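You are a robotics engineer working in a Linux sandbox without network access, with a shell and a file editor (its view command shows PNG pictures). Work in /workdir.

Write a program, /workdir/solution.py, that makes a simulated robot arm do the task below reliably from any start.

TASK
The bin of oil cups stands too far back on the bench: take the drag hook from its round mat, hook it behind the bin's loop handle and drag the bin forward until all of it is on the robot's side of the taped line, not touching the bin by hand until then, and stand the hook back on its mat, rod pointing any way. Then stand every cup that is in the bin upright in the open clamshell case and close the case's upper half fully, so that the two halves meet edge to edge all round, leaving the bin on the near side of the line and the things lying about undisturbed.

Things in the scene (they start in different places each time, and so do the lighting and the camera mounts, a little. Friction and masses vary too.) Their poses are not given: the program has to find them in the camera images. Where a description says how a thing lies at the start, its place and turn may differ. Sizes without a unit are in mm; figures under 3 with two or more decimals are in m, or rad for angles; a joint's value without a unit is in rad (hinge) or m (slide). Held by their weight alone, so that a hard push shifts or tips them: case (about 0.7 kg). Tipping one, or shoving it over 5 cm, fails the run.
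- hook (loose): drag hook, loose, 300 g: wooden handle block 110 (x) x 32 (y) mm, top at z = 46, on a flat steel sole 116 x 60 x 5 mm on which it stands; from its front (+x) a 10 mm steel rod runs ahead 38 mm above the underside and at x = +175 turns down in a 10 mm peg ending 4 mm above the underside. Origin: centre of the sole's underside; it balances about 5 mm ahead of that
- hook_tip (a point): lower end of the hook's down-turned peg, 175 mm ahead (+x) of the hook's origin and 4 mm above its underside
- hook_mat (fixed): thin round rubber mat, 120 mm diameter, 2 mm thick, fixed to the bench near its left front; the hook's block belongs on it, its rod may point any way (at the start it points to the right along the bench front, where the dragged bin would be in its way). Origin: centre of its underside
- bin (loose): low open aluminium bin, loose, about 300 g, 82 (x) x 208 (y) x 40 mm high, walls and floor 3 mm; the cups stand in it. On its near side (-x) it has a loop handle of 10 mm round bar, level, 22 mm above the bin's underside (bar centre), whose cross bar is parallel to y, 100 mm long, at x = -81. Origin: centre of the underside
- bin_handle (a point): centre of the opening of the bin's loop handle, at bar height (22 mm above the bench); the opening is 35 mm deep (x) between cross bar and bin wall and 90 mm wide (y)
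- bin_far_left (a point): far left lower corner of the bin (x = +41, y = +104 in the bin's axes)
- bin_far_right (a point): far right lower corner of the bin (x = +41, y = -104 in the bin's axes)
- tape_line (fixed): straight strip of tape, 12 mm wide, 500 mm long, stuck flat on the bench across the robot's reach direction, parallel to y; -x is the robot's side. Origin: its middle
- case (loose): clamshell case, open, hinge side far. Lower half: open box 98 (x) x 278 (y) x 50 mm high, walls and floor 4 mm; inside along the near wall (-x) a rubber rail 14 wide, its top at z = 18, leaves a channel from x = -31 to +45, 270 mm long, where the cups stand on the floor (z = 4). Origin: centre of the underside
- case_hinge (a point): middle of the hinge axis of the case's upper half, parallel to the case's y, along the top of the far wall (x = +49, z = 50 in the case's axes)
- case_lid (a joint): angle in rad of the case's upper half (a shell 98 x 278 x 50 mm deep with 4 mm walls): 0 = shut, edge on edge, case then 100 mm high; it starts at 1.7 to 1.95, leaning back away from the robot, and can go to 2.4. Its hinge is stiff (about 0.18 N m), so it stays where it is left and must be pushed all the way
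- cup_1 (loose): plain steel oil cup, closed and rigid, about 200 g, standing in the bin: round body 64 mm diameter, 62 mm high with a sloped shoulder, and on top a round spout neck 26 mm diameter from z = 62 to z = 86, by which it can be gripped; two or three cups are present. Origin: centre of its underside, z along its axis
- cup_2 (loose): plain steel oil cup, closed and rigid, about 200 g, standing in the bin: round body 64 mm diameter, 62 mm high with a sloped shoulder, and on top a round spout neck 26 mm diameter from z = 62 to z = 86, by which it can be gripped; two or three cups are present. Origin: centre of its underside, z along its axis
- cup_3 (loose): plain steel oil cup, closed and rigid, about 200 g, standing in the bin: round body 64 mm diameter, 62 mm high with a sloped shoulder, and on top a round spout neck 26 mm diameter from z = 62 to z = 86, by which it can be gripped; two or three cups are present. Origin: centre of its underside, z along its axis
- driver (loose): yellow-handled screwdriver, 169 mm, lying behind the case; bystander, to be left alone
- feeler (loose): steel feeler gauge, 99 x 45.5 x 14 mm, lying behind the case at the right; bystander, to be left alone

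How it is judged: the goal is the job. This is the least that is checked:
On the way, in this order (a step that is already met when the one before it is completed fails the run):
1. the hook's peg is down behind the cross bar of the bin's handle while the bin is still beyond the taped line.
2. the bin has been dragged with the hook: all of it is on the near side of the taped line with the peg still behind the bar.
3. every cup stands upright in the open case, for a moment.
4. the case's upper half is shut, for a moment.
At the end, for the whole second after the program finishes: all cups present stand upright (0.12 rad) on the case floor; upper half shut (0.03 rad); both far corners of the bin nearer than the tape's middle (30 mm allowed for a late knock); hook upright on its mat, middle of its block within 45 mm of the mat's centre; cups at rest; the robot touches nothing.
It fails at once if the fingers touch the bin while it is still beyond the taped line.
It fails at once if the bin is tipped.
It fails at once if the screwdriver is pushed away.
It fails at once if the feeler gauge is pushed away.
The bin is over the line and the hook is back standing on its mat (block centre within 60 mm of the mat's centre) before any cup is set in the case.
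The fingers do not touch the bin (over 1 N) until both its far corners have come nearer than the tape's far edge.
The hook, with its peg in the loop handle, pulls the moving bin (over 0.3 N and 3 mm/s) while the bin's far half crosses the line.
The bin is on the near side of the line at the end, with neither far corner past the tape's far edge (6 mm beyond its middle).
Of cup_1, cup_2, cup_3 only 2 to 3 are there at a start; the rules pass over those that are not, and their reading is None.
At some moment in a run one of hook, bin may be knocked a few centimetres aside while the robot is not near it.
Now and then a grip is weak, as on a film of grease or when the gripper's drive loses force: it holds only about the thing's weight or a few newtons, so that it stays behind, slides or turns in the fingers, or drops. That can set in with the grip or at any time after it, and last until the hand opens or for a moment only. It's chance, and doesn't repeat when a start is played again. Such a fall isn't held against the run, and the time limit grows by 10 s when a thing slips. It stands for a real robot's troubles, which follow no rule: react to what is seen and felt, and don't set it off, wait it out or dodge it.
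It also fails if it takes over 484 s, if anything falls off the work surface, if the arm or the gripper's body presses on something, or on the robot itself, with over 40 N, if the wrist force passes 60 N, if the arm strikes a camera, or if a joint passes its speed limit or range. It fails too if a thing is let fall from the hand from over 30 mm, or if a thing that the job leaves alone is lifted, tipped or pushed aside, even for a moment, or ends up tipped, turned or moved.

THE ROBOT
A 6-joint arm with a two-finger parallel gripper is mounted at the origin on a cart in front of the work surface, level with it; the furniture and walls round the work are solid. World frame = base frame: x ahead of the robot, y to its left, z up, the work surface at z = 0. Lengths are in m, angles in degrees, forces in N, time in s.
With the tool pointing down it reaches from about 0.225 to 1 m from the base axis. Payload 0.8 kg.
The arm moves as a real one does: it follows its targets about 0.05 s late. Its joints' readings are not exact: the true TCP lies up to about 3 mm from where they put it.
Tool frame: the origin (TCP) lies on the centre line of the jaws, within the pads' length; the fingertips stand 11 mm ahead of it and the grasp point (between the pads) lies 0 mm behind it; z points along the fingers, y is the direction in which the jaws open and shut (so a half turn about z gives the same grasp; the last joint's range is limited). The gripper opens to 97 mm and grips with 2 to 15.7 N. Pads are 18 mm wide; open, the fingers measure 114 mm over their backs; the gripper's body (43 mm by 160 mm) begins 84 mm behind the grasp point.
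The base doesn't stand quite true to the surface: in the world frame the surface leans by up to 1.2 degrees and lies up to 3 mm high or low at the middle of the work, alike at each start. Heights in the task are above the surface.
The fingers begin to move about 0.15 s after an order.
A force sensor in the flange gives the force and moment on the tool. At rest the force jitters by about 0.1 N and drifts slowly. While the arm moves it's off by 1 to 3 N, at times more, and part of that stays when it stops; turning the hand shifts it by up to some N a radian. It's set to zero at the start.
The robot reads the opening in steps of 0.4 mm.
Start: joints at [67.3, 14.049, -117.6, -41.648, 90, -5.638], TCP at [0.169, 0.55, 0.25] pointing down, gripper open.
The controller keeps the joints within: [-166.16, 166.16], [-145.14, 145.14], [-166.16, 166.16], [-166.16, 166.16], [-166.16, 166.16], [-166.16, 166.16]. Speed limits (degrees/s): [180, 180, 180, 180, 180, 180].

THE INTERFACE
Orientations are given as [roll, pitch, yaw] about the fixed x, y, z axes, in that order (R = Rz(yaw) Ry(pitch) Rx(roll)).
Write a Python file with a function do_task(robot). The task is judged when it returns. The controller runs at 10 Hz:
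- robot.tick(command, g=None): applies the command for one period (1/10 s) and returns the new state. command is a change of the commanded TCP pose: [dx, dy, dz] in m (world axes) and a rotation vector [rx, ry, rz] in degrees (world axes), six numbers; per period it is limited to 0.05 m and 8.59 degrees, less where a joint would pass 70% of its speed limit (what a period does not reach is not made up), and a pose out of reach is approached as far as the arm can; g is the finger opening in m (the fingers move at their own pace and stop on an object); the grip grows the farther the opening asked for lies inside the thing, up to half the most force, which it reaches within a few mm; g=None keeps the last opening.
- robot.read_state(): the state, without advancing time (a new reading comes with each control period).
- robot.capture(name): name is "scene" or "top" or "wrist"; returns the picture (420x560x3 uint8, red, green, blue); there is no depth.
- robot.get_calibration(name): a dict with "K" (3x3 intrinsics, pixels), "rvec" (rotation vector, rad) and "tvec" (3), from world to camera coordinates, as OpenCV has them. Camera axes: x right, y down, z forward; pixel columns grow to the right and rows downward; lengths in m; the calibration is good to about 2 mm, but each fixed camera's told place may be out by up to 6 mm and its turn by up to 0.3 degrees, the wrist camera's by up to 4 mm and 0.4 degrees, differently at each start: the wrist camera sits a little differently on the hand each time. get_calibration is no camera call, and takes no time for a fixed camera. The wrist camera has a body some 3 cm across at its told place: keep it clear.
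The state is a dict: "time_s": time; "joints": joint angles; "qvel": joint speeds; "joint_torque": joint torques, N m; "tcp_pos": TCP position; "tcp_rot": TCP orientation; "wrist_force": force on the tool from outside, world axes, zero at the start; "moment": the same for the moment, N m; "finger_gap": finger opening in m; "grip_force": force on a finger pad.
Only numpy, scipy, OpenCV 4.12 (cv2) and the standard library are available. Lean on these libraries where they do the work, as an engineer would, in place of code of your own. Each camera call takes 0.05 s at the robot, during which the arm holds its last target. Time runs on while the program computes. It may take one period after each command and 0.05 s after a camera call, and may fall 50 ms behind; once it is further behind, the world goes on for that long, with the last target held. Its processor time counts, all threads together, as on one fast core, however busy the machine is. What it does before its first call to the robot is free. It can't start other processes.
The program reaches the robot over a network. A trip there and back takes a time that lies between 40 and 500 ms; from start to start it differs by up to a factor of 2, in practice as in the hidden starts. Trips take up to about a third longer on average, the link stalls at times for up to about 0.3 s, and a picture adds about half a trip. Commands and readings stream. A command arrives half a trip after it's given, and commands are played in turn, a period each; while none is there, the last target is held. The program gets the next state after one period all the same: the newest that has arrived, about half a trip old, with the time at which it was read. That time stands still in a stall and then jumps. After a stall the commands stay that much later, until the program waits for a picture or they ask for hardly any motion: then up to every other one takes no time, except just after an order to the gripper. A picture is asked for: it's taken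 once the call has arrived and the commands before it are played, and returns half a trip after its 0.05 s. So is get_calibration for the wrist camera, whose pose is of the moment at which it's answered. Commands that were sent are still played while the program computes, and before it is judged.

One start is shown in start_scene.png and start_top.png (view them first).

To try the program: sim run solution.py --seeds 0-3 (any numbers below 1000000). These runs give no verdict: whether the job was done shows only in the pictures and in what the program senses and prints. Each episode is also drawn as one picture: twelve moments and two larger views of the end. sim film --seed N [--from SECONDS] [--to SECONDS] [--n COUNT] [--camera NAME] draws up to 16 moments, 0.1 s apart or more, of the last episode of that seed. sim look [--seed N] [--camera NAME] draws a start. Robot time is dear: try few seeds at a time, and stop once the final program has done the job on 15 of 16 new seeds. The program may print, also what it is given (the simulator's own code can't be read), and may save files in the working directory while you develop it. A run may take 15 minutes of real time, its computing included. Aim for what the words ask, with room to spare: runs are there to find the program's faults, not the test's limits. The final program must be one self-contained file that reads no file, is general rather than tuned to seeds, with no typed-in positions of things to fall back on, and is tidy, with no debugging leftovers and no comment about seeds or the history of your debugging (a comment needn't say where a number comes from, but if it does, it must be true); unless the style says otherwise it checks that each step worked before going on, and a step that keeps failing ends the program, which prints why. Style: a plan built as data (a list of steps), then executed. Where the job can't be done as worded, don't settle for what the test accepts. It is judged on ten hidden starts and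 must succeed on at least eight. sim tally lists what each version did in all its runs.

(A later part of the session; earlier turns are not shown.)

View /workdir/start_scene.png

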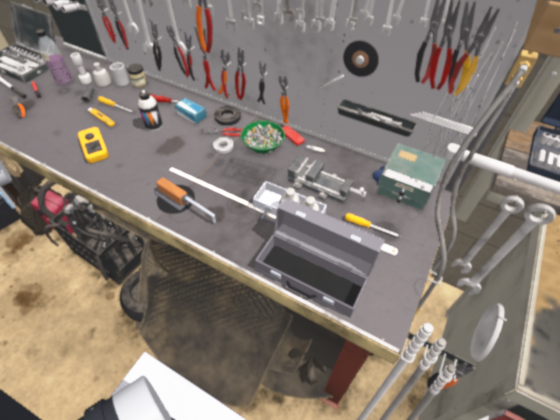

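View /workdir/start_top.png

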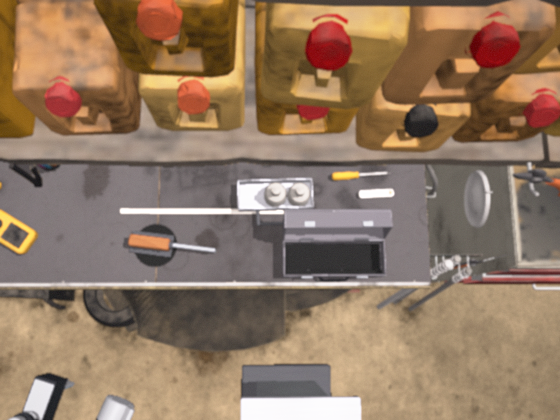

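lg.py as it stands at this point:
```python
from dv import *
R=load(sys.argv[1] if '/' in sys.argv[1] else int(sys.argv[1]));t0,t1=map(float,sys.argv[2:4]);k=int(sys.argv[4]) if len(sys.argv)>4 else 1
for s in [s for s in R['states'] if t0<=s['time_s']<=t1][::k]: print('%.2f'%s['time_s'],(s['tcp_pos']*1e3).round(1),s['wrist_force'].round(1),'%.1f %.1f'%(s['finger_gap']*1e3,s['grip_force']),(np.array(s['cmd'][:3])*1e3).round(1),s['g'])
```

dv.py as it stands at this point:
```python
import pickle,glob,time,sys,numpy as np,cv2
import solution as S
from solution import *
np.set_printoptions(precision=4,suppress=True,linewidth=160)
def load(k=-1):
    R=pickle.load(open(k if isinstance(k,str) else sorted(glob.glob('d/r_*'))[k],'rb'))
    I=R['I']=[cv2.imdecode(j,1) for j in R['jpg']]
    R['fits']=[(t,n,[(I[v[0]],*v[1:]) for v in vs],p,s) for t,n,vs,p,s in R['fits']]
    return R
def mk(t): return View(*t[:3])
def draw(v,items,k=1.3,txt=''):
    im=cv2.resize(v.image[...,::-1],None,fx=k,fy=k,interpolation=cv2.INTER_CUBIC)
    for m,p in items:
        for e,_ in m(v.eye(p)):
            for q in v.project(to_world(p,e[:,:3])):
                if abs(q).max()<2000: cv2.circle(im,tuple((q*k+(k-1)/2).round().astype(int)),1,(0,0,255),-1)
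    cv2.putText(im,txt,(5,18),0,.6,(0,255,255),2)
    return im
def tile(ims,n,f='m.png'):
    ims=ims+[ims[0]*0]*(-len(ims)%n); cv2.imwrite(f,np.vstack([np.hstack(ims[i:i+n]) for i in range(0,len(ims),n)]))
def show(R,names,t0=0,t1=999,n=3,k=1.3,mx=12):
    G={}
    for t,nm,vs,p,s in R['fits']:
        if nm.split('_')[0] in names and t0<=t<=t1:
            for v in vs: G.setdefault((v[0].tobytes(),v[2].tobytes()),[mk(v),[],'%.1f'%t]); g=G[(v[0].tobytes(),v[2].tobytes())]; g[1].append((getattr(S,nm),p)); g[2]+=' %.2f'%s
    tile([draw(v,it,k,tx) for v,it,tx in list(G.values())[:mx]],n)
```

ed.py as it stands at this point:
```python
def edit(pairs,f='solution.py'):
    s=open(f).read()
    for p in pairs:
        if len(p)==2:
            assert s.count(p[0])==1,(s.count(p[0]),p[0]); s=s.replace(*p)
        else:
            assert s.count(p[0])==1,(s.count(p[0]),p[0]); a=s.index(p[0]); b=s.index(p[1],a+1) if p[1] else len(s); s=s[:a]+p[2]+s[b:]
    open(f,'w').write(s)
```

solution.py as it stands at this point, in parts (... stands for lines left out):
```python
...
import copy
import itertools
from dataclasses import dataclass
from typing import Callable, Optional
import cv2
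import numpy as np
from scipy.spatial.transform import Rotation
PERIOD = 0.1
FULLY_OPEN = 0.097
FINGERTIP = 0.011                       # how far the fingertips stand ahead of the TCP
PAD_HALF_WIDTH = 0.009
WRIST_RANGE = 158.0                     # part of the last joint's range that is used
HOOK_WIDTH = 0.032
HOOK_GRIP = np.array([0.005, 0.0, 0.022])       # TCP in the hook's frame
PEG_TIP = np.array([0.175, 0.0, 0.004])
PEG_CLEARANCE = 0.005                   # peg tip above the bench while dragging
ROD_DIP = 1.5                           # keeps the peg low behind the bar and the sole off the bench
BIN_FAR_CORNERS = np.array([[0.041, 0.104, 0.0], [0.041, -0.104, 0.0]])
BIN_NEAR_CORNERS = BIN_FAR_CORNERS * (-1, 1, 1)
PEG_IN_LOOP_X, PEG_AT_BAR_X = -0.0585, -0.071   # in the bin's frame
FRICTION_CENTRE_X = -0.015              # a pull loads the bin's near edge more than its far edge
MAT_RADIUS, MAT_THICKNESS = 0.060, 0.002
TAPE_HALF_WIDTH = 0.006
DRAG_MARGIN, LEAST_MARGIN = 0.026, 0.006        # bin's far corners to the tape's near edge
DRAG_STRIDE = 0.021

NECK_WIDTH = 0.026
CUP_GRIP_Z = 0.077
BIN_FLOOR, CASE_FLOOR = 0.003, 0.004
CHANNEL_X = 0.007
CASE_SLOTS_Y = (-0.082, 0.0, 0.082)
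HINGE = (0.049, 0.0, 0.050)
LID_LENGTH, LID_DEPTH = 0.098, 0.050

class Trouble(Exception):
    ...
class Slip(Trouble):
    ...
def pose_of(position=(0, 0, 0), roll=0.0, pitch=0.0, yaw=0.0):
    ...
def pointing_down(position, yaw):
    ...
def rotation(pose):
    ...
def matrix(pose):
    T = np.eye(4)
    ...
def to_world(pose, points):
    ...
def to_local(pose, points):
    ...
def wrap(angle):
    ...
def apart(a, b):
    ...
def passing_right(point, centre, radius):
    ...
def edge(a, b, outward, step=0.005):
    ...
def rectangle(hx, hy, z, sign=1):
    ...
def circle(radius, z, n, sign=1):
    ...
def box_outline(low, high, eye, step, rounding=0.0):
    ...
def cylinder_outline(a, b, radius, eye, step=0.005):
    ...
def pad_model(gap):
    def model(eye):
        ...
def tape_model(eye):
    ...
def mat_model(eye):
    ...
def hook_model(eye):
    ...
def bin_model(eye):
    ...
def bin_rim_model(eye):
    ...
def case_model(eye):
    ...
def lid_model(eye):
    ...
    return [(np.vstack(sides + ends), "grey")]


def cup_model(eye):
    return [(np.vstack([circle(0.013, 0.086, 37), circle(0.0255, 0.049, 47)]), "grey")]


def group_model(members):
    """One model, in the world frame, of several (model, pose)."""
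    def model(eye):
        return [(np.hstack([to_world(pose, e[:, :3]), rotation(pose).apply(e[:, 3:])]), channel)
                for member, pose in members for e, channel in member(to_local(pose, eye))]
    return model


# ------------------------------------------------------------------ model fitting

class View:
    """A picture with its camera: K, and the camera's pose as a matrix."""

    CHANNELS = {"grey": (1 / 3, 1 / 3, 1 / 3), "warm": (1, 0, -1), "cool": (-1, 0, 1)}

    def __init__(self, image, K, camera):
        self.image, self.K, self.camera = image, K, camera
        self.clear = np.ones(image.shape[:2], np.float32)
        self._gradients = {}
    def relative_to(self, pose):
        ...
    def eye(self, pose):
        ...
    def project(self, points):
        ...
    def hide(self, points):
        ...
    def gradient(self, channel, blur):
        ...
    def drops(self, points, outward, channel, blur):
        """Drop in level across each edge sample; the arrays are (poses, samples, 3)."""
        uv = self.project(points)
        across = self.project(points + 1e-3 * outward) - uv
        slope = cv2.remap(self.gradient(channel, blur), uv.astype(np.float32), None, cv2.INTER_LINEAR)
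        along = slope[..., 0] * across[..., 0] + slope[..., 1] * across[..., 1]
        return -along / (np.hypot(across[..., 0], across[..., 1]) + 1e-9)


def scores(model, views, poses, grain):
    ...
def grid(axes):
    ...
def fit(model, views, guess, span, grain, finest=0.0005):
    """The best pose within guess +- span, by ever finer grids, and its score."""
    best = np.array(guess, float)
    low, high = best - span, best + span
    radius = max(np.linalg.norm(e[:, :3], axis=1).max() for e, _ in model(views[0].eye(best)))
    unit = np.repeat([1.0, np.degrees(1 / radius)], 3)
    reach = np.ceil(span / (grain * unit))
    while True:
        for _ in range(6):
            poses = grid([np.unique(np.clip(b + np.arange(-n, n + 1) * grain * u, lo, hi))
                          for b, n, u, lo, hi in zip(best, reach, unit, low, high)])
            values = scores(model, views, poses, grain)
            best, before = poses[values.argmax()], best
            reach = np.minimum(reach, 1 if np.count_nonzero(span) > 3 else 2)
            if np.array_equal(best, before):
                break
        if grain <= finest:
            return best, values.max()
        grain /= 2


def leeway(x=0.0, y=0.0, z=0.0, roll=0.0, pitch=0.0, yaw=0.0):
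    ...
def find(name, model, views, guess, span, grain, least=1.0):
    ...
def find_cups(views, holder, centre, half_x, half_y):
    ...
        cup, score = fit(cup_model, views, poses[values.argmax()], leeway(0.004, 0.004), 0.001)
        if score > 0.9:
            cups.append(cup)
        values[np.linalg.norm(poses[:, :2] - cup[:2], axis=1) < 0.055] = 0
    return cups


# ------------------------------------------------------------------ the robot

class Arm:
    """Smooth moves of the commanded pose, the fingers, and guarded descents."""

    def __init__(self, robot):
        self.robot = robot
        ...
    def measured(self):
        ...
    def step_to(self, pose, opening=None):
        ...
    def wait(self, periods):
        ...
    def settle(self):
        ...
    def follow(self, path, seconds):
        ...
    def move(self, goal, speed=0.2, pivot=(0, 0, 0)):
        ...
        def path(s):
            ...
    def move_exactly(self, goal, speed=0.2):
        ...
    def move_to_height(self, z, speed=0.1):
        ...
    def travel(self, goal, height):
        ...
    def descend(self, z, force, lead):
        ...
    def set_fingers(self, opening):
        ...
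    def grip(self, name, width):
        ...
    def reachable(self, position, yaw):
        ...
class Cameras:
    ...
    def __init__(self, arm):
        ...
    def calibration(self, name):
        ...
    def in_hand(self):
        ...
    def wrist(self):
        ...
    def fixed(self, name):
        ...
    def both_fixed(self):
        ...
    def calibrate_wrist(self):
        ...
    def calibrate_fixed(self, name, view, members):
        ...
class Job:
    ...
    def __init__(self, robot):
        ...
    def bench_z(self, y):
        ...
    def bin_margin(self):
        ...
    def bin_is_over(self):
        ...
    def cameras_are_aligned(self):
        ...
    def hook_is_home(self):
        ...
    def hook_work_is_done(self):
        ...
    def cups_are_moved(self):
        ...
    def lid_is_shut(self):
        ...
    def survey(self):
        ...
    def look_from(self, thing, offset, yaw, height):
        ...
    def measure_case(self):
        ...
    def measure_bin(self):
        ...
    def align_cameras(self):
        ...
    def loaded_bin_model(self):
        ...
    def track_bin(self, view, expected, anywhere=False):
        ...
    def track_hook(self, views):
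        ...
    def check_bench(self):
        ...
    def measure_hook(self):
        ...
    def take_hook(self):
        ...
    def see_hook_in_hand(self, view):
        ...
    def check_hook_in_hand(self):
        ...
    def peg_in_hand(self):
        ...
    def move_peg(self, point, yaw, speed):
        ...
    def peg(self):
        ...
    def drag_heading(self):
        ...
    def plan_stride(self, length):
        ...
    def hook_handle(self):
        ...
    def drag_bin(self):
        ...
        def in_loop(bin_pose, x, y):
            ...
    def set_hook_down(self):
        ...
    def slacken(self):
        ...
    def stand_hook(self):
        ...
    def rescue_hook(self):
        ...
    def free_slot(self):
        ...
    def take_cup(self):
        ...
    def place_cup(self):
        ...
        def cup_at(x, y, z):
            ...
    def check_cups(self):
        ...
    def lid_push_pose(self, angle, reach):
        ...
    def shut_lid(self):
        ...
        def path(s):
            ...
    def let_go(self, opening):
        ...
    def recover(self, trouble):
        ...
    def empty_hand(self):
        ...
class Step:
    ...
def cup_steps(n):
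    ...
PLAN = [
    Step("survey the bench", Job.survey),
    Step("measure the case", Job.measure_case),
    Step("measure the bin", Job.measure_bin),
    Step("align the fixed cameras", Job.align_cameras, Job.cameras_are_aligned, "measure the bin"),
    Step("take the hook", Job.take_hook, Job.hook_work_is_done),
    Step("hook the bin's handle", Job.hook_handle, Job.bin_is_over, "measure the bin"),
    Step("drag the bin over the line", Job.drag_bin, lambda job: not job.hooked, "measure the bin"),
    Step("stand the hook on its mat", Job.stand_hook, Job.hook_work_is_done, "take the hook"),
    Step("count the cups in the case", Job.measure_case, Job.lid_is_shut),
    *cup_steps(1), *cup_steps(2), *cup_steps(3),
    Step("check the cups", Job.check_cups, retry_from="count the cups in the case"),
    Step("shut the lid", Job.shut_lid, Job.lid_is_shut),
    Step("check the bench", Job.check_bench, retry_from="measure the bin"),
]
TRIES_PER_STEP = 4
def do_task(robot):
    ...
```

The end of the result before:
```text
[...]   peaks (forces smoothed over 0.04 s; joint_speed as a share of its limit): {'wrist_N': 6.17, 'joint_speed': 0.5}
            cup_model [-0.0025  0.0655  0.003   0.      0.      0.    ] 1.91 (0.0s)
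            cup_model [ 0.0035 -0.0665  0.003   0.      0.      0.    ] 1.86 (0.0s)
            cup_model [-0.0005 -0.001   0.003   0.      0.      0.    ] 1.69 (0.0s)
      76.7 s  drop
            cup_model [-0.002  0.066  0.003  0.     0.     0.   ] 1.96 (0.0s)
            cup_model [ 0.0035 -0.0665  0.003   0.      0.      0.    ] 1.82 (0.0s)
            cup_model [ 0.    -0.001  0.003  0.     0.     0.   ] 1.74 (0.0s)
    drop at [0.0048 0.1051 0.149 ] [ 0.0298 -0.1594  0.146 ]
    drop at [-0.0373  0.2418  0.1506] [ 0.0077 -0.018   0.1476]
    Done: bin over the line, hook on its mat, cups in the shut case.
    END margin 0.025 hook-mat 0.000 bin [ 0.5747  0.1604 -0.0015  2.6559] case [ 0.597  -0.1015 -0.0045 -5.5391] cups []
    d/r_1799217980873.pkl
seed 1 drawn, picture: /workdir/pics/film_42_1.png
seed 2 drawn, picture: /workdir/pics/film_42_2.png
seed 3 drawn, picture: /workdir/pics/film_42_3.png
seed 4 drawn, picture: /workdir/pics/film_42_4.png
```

```bash
cd /workdir; grep -A12 "drop at \[0.0039" o.txt | head -5; python3 lg.py d/r_1799218019228.pkl 105 111 2; python3 - <<'E'
from dv import *
ims=[]
for k in (-4,-3,-2,-1):
    R=load(k)
    for f in R['fits']:
        if f[1]=='drop': ims+=[draw(mk(v),[],.8)[:260] for v in f[2]]
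tile(ims,3);m=cv2.imread('m.png');h=260*5;m=np.vstack([m,np.zeros((2*h-len(m),m.shape[1],3),'u1')]);cv2.imwrite('m.png',np.hstack([m[:h],m[h:]]))
E
```

View /workdir/m.png

```text
    drop at [0.0039 0.1296 0.149 ] [ 0.0109 -0.1629  0.144 ]
     110.6 s    trouble: the thing slipped out of the fingers
     113.2 s  drop
            bin_model [ 0.5808  0.1443 -0.001   0.      0.      0.0105] 3.01 (0.1s)
            bin_rim_model [ 0.5808  0.1443 -0.001   0.      0.      0.0105] 2.34 (0.6s)
105.03 [607.7  46.5 186. ] [-4.9 -1.5  0.1] 52.1 0.0 [-1.7  6.5 -4.9] None
105.28 [604.3  60.  176. ] [-4.2  0.2 -0.8] 52.1 0.0 [-1.7  6.5 -4.9] None
105.44 [601.7  70.1 168.3] [-3.1  0.   0. ] 52.1 0.0 [-1.6  6.2 -4.6] None
105.65 [598.2  83.6 158.1] [-0.5 -1.2  0.8] 52.1 0.0 [-1.4  5.5 -4.1] None
105.88 [594.5  98.3 147.1] [-0.8 -0.1  1.6] 52.1 0.0 [-1.2  4.5 -3.4] None
106.07 [591.4 110.2 138.1] [-0.1 -0.9 -1. ] 52.1 0.0 [-0.9  3.3 -2.5] None
106.26 [588.6 120.8 130.1] [-0.4  0.5 -0. ] 52.1 0.0 [-0.5  1.9 -1.4] None
106.47 [586.2 130.4 122.8] [0.1 0.5 1.2] 52.1 0.0 [-0.1  0.4 -0.3] None
106.64 [584.6 136.4 118.3] [1.6 0.7 1.3] 52.1 0.0 [0. 0. 0.] None
107.40 [582.8 143.9 114.1] [1.4 0.8 0.4] 52.1 0.0 [-0.1  0.4 -0.1] None
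107.54 [582.8 143.9 114.1] [1.3 0.8 0.5] 52.1 0.0 [ 0.  0. -3.] None
107.78 [582.8 143.9 114.1] [1.5 0.6 0.4] 52.1 0.0 [ 0.   0.  -5.7] None
107.96 [582.8 144.2 114.1] [1.3 0.4 0.7] 52.1 0.0 [ 0.   0.  -5.7] None
108.19 [582.9 144.4 107.9] [0.8 0.6 0.3] 52.1 0.0 [ 0.  0. -3.] None
108.40 [582.6 144.4  96. ] [1.9 1.6 0.6] 52.1 0.0 [0. 0. 0.] 0.0
108.57 [582.5 144.4  86.3] [1.2 1.4 0.5] 52.1 0.0 [0. 0. 0.] None
109.31 [582.6 144.4  78.7] [ 1.9  1.2 -0.1] 25.1 7.8 [0. 0. 0.] None
109.50 [582.6 144.4  78.7] [1.8 1.3 0.2] 25.1 7.8 [0. 0. 0.] None
109.64 [582.6 144.4  78.7] [2.  1.1 0.1] 25.1 7.8 [0.  0.  2.5] None
109.88 [582.6 144.4  78.7] [2.2 1.3 0.1] 25.1 7.8 [0.  0.  5.4] None
110.12 [582.6 144.4  78.7] [ 1.8  1.1 -0.1] 25.1 7.8 [0.  0.  7.2] None
110.28 [581.7 144.2  79.1] [ 1.8  1.2 -1. ] 25.1 7.8 [0.  0.  7.6] None
110.52 [580.3 144.   91.8] [ 1.5  1.1 -0.8] 23.9 7.8 [0.  0.  6.4] None
110.72 [580.4 144.  107.2] [ 1.1  0.6 -0.1] 2.0 0.0 [0.  0.  2.9] None
110.92 [582.1 144.3 123.4] [1.6 0.6 0.7] 0.4 0.0 [0.  0.  7.1] None
```

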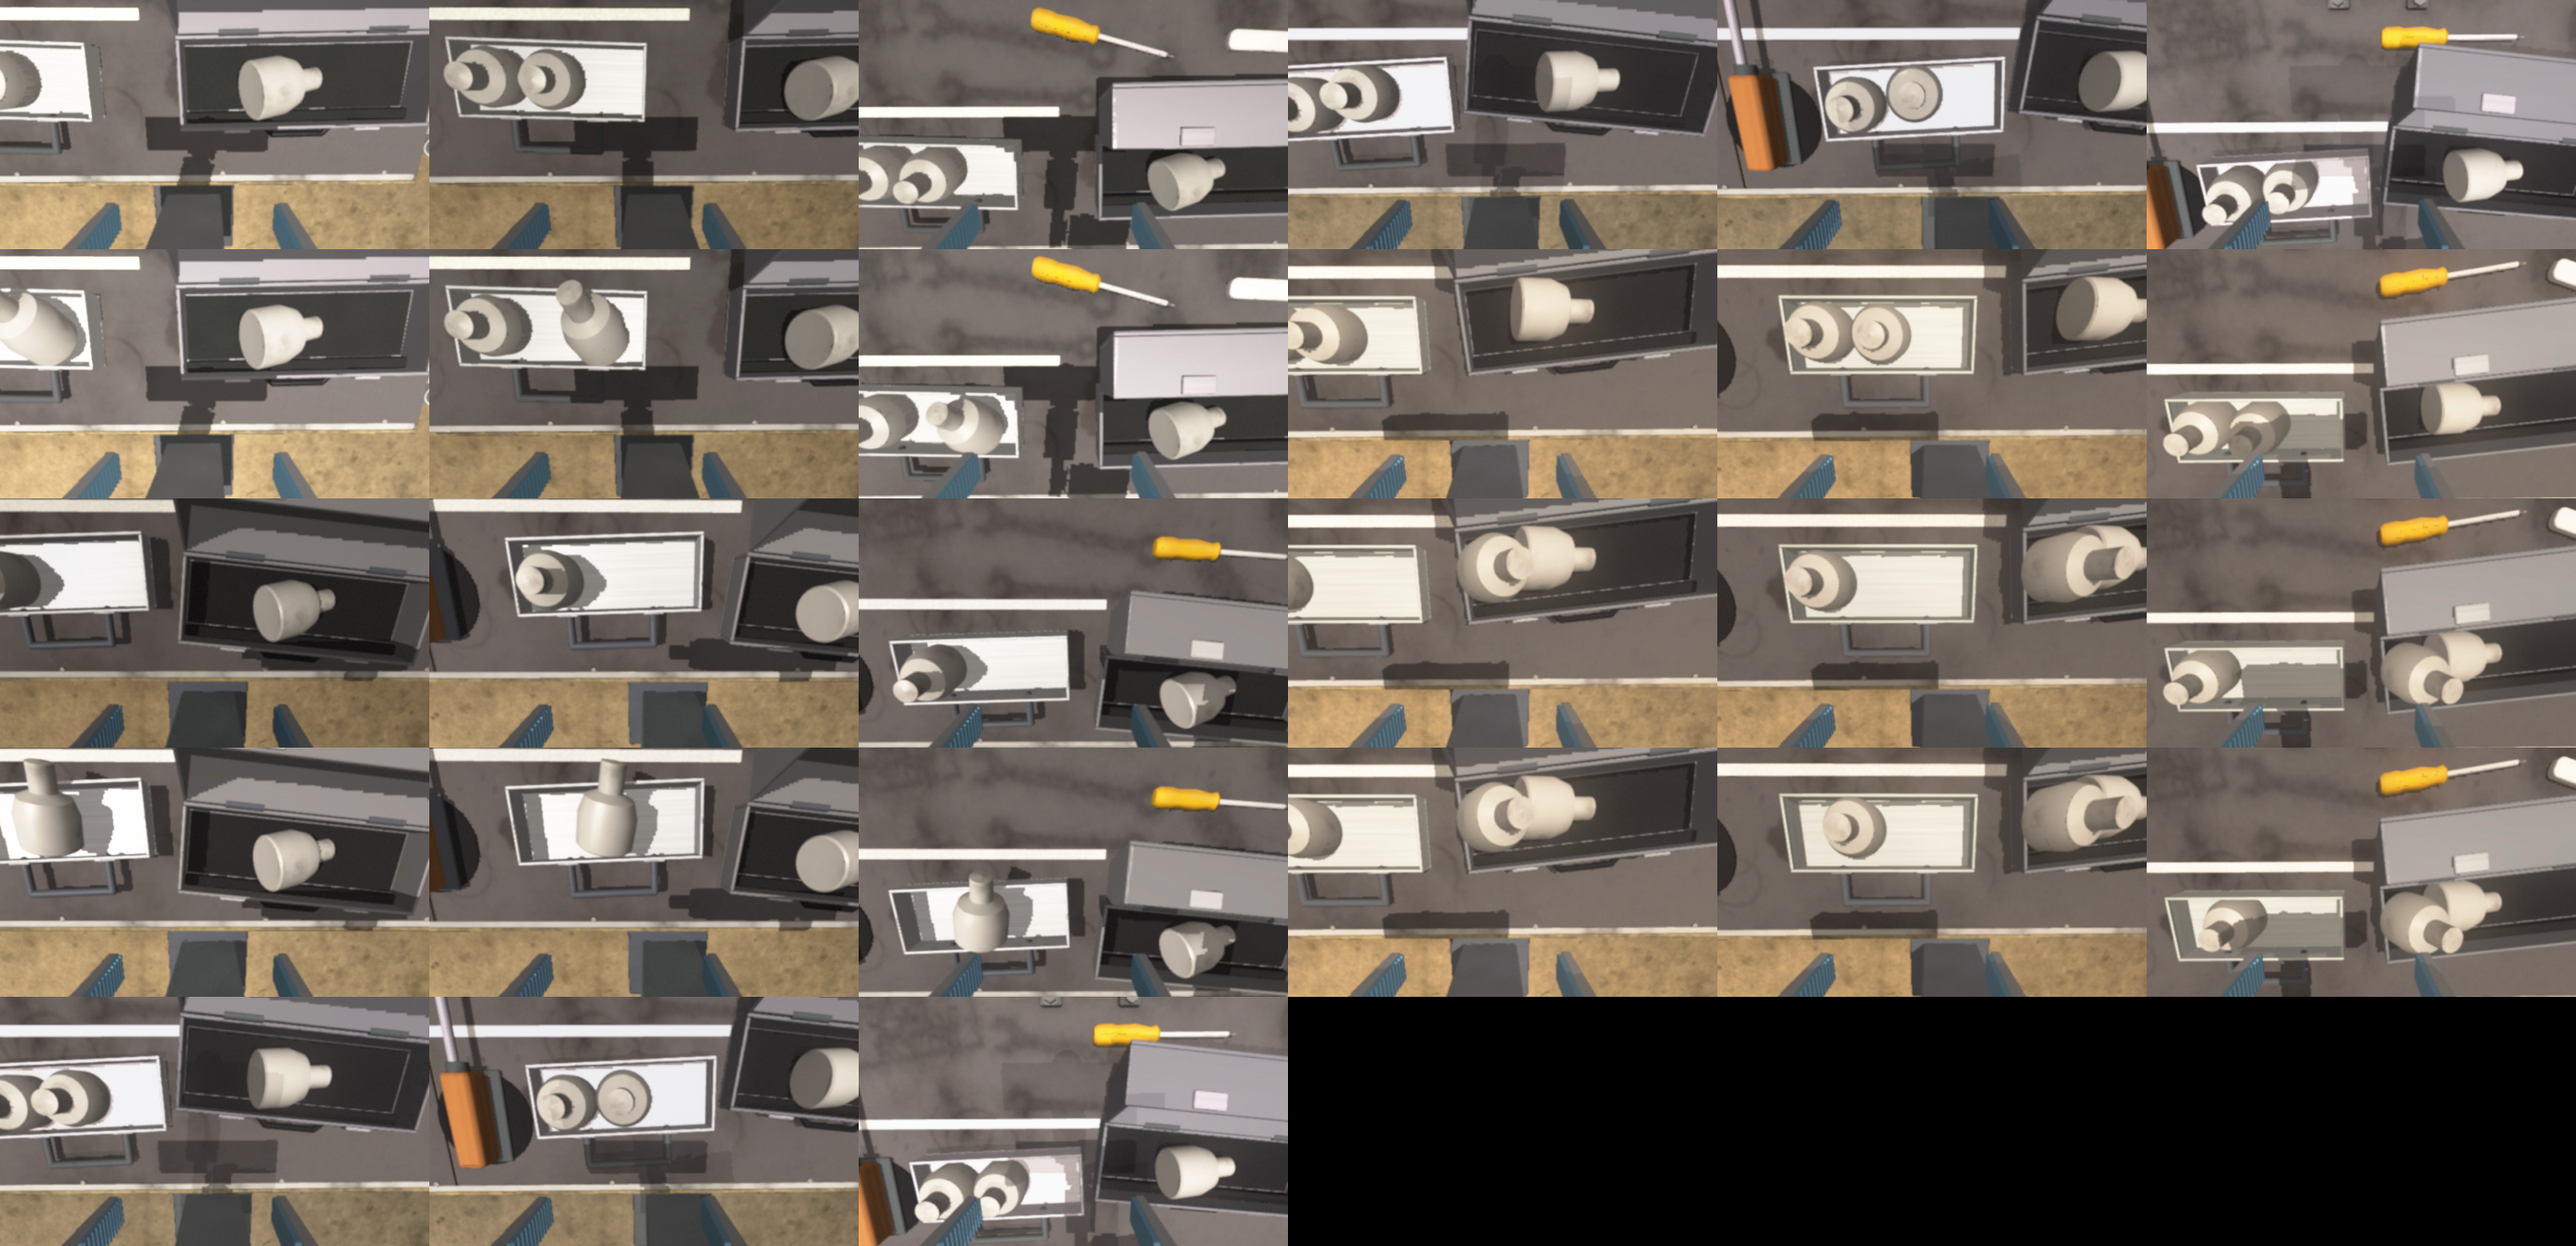

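```bash
cd /workdir; python3 - <<'E'
from ed import edit
edit([
('def group_model','''def fallen_cup_model(eye):
    """A cup at any tilt and against any background; the origin is CUP_MIDDLE up its axis."""
    rings = [(0.0315, 0.0), (0.0315, 0.02), (0.0255, 0.049), (0.013, 0.062), (0.013, 0.086)]
    across = np.cross((0, 0, 1), eye)
    across /= np.linalg.norm(across) + 1e-9
    edges = [edge(r0 * n + (0, 0, z0), r1 * n + (0, 0, z1), n, 0.003)
             for (r0, z0), (r1, z1) in zip(rings, rings[1:]) for n in (across, -across)]
    base, shoulder, top = circle(*rings[0], 47), circle(*rings[2], 37), circle(*rings[4], 31)
    from_top = np.sign(eye[2])
    hidden = [base] if from_top > 0 else [top]
    edges += [top, shoulder[shoulder[:, 3:] @ eye > 0]] if from_top > 0 else [base]
    edges += [ring[ring[:, 3:] @ eye > 0] for ring in hidden]
    return [(np.vstack(edges) - (0, 0, CUP_MIDDLE, 0, 0, 0), "either")]


def group_model'''),
('CUP_GRIP_Z = 0.077','CUP_GRIP_Z, CUP_MIDDLE = 0.077, 0.04'),
('''    CHANNELS = {"grey": (1 / 3, 1 / 3, 1 / 3), "warm": (1, 0, -1), "cool": (-1, 0, 1)}''',
'''    # Weights of red, green and blue; "either" is grey, with a rise as good as a drop.
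    CHANNELS = {"grey": (1 / 3,) * 3, "either": (1 / 3,) * 3, "warm": (1, 0, -1), "cool": (-1, 0, 1)}'''),
('''        return -along / (np.hypot(across[..., 0], across[..., 1]) + 1e-9)''','''        along /= np.hypot(across[..., 0], across[..., 1]) + 1e-9
        return np.abs(along) if channel == "either" else -along'''),
('''# ------------------------------------------------------------------ the robot''','''def find_fallen_cup(views, centre, span, standing):
    """The best (pose, score) for a cup at any tilt within centre +- span, away from those standing."""
    places = grid([np.arange(c - s, c + s + 1e-6, 0.01) for c, s in zip(centre, span)] + [0, 0, 0])
    for cup in standing:
        places = places[np.linalg.norm(places[:, :3] - cup - (0, 0, CUP_MIDDLE), axis=1) > 0.05]
    rough = []
    for tilt in range(10, 120, 20):
        for azimuth in np.linspace(0, 360, int(18 * np.sin(np.radians(tilt))) + 1, endpoint=False):
            poses = places + leeway(pitch=tilt, yaw=azimuth)
            values = scores(fallen_cup_model, views, poses, 0.006)
            rough.append((values.max(), poses[values.argmax()]))
    rough.sort(key=lambda r: -r[0])
    span = leeway(0.012, 0.012, 0.012, pitch=16, yaw=20)
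    return max((fit(fallen_cup_model, views, pose, span, 0.004, 0.001) for _, pose in rough[:6]), key=lambda f: f[1])


# ------------------------------------------------------------------ the robot'''),
('''            reach = np.minimum(reach, 1 if''','''            reach = np.minimum(reach, 1 if'''),
])
E
cat > t10.py <<'E'
from dv import *
ims=[]
for fn in ('d/r_1799217967102.pkl','d/r_1799217968282.pkl','d/r_1799217980873.pkl','d/r_1799218019228.pkl'):
    R=load(fn)
    for f in R['fits']:
        if f[1]=='drop':
            V=[mk(v) for v in f[2]];mid,b,c=f[3];it=[];tx=''
            st=[to_world(b,k[:3]) for k in find_cups(V[1:2],b,(0,0,.003),.008,.072)]
            for y,U in ((-.13,V[::2]),(-.06,V),(.02,V),(.1,V[1:])):
                t=time.process_time();p,s=find_fallen_cup(U,(mid[0],mid[1]+y,.05),(.09,.04,.025),st);print(y,p,round(s,2),round(time.process_time()-t,1));it.append((s,p))
            print(len(st))
            ims+=[draw(v,[(fallen_cup_model,p) for s,p in it if s>1.9],1,' '.join('%.2f'%s for s,p in it))[:260] for v in V]
tile(ims,3)
E
OMP_NUM_THREADS=1 python3 t10.py
```

View /workdir/m.png

```text
-0.13 [  0.5748  -0.162    0.026    0.     108.8747 280.9208] 2.13 3.1
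-0.06 [  0.5578  -0.116    0.039    0.      84.3733 118.1856] 1.1 4.4
0.02 [  0.6248   0.067    0.025    0.     106.      80.2908] 1.17 4.6
0.1 [  0.5708   0.101    0.024    0.     126.     130.4348] 1.65 2.9
2
-0.13 [  0.5748  -0.162    0.026    0.     108.8747 280.9208] 2.17 3.0
-0.06 [  0.5588  -0.116    0.042    0.      82.1226 118.1856] 1.14 4.5
0.02 [  0.6248   0.067    0.024    0.     106.      80.2908] 1.2 4.3
0.1 [  0.6258   0.099    0.018    0.     120.3733 283.1715] 1.4 3.0
1
-0.13 [  0.5462  -0.1229   0.029    0.     111.1253 279.7955] 2.11 3.0
-0.06 [ 0.5852  0.0251  0.041   0.     20.9973  4.5014] 1.21 4.5
0.02 [  0.5882   0.0851   0.077    0.     124.8747 294.1688] 1.27 4.5
0.1 [  0.5592   0.1751   0.013    0.      92.2507 238.4384] 1.52 3.0
1
-0.13 [  0.5452  -0.1229   0.027    0.     111.1253 279.7955] 2.18 3.1
-0.06 [  0.5902   0.0271   0.041    0.     126.     160.614 ] 1.18 4.8
0.02 [ 0.5892  0.0661  0.013   0.     39.8719 -7.8774] 1.31 4.7
0.1 [  0.5992   0.1201   0.013    0.      56.4959 335.4475] 1.39 3.3
0
-0.13 [  0.5966  -0.0883   0.026    0.     100.1281 273.1405] 2.14 3.6
-0.06 [ 0.6256  0.0557  0.027   0.     17.376  98.8747] 1.2 5.4
0.02 [  0.6266   0.1497   0.016    0.     104.1281 278.6701] 1.51 4.7
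0.1 [  0.6306   0.1697   0.013    0.     100.752  273.0434] 1.57 2.9
2
-0.13 [  0.5966  -0.0883   0.027    0.     100.1281 273.1405] 2.14 3.5
-0.06 [ 0.6246  0.0567  0.031   0.     16.2507 97.7493] 1.22 5.3
0.02 [  0.6246   0.1397   0.027    0.     112.2507 279.7955] 1.5 4.5
0.1 [  0.6276   0.1827   0.015    0.      54.7466 270.4784] 1.61 2.8
2
-0.13 [  0.608   -0.1076   0.027    0.     107.7493 269.6674] 1.83 3.6
-0.06 [  0.586   -0.0356   0.045    0.     126.     172.7878] 1.27 5.1
0.02 [ 0.628   0.1034  0.013   0.     83.248  85.9175] 1.38 4.4
0.1 [ 0.629   0.1544  0.013   0.     80.1281 86.9566] 1.47 2.8
2
-0.13 [  0.5968  -0.0486   0.073    0.      23.5041 276.752 ] 1.8 3.1
-0.06 [  0.5978  -0.0486   0.075    0.      22.3788 274.5014] 1.75 4.6
0.02 [ 0.6328  0.1024  0.033   0.     76.752  84.7059] 1.24 4.5
0.1 [ 0.6338  0.1104  0.035   0.     83.0027 85.7341] 1.39 3.8
1
-0.13 [  0.5968  -0.0486   0.074    0.      23.5041 276.752 ] 1.8 3.7
-0.06 [  0.5968  -0.0486   0.074    0.      23.248  276.624 ] 1.75 5.0
0.02 [ 0.6328  0.1034  0.033   0.     76.752  84.7059] 1.26 6.8
0.1 [ 0.6328  0.1234  0.031   0.     74.5014 84.7059] 1.42 3.5
1
```

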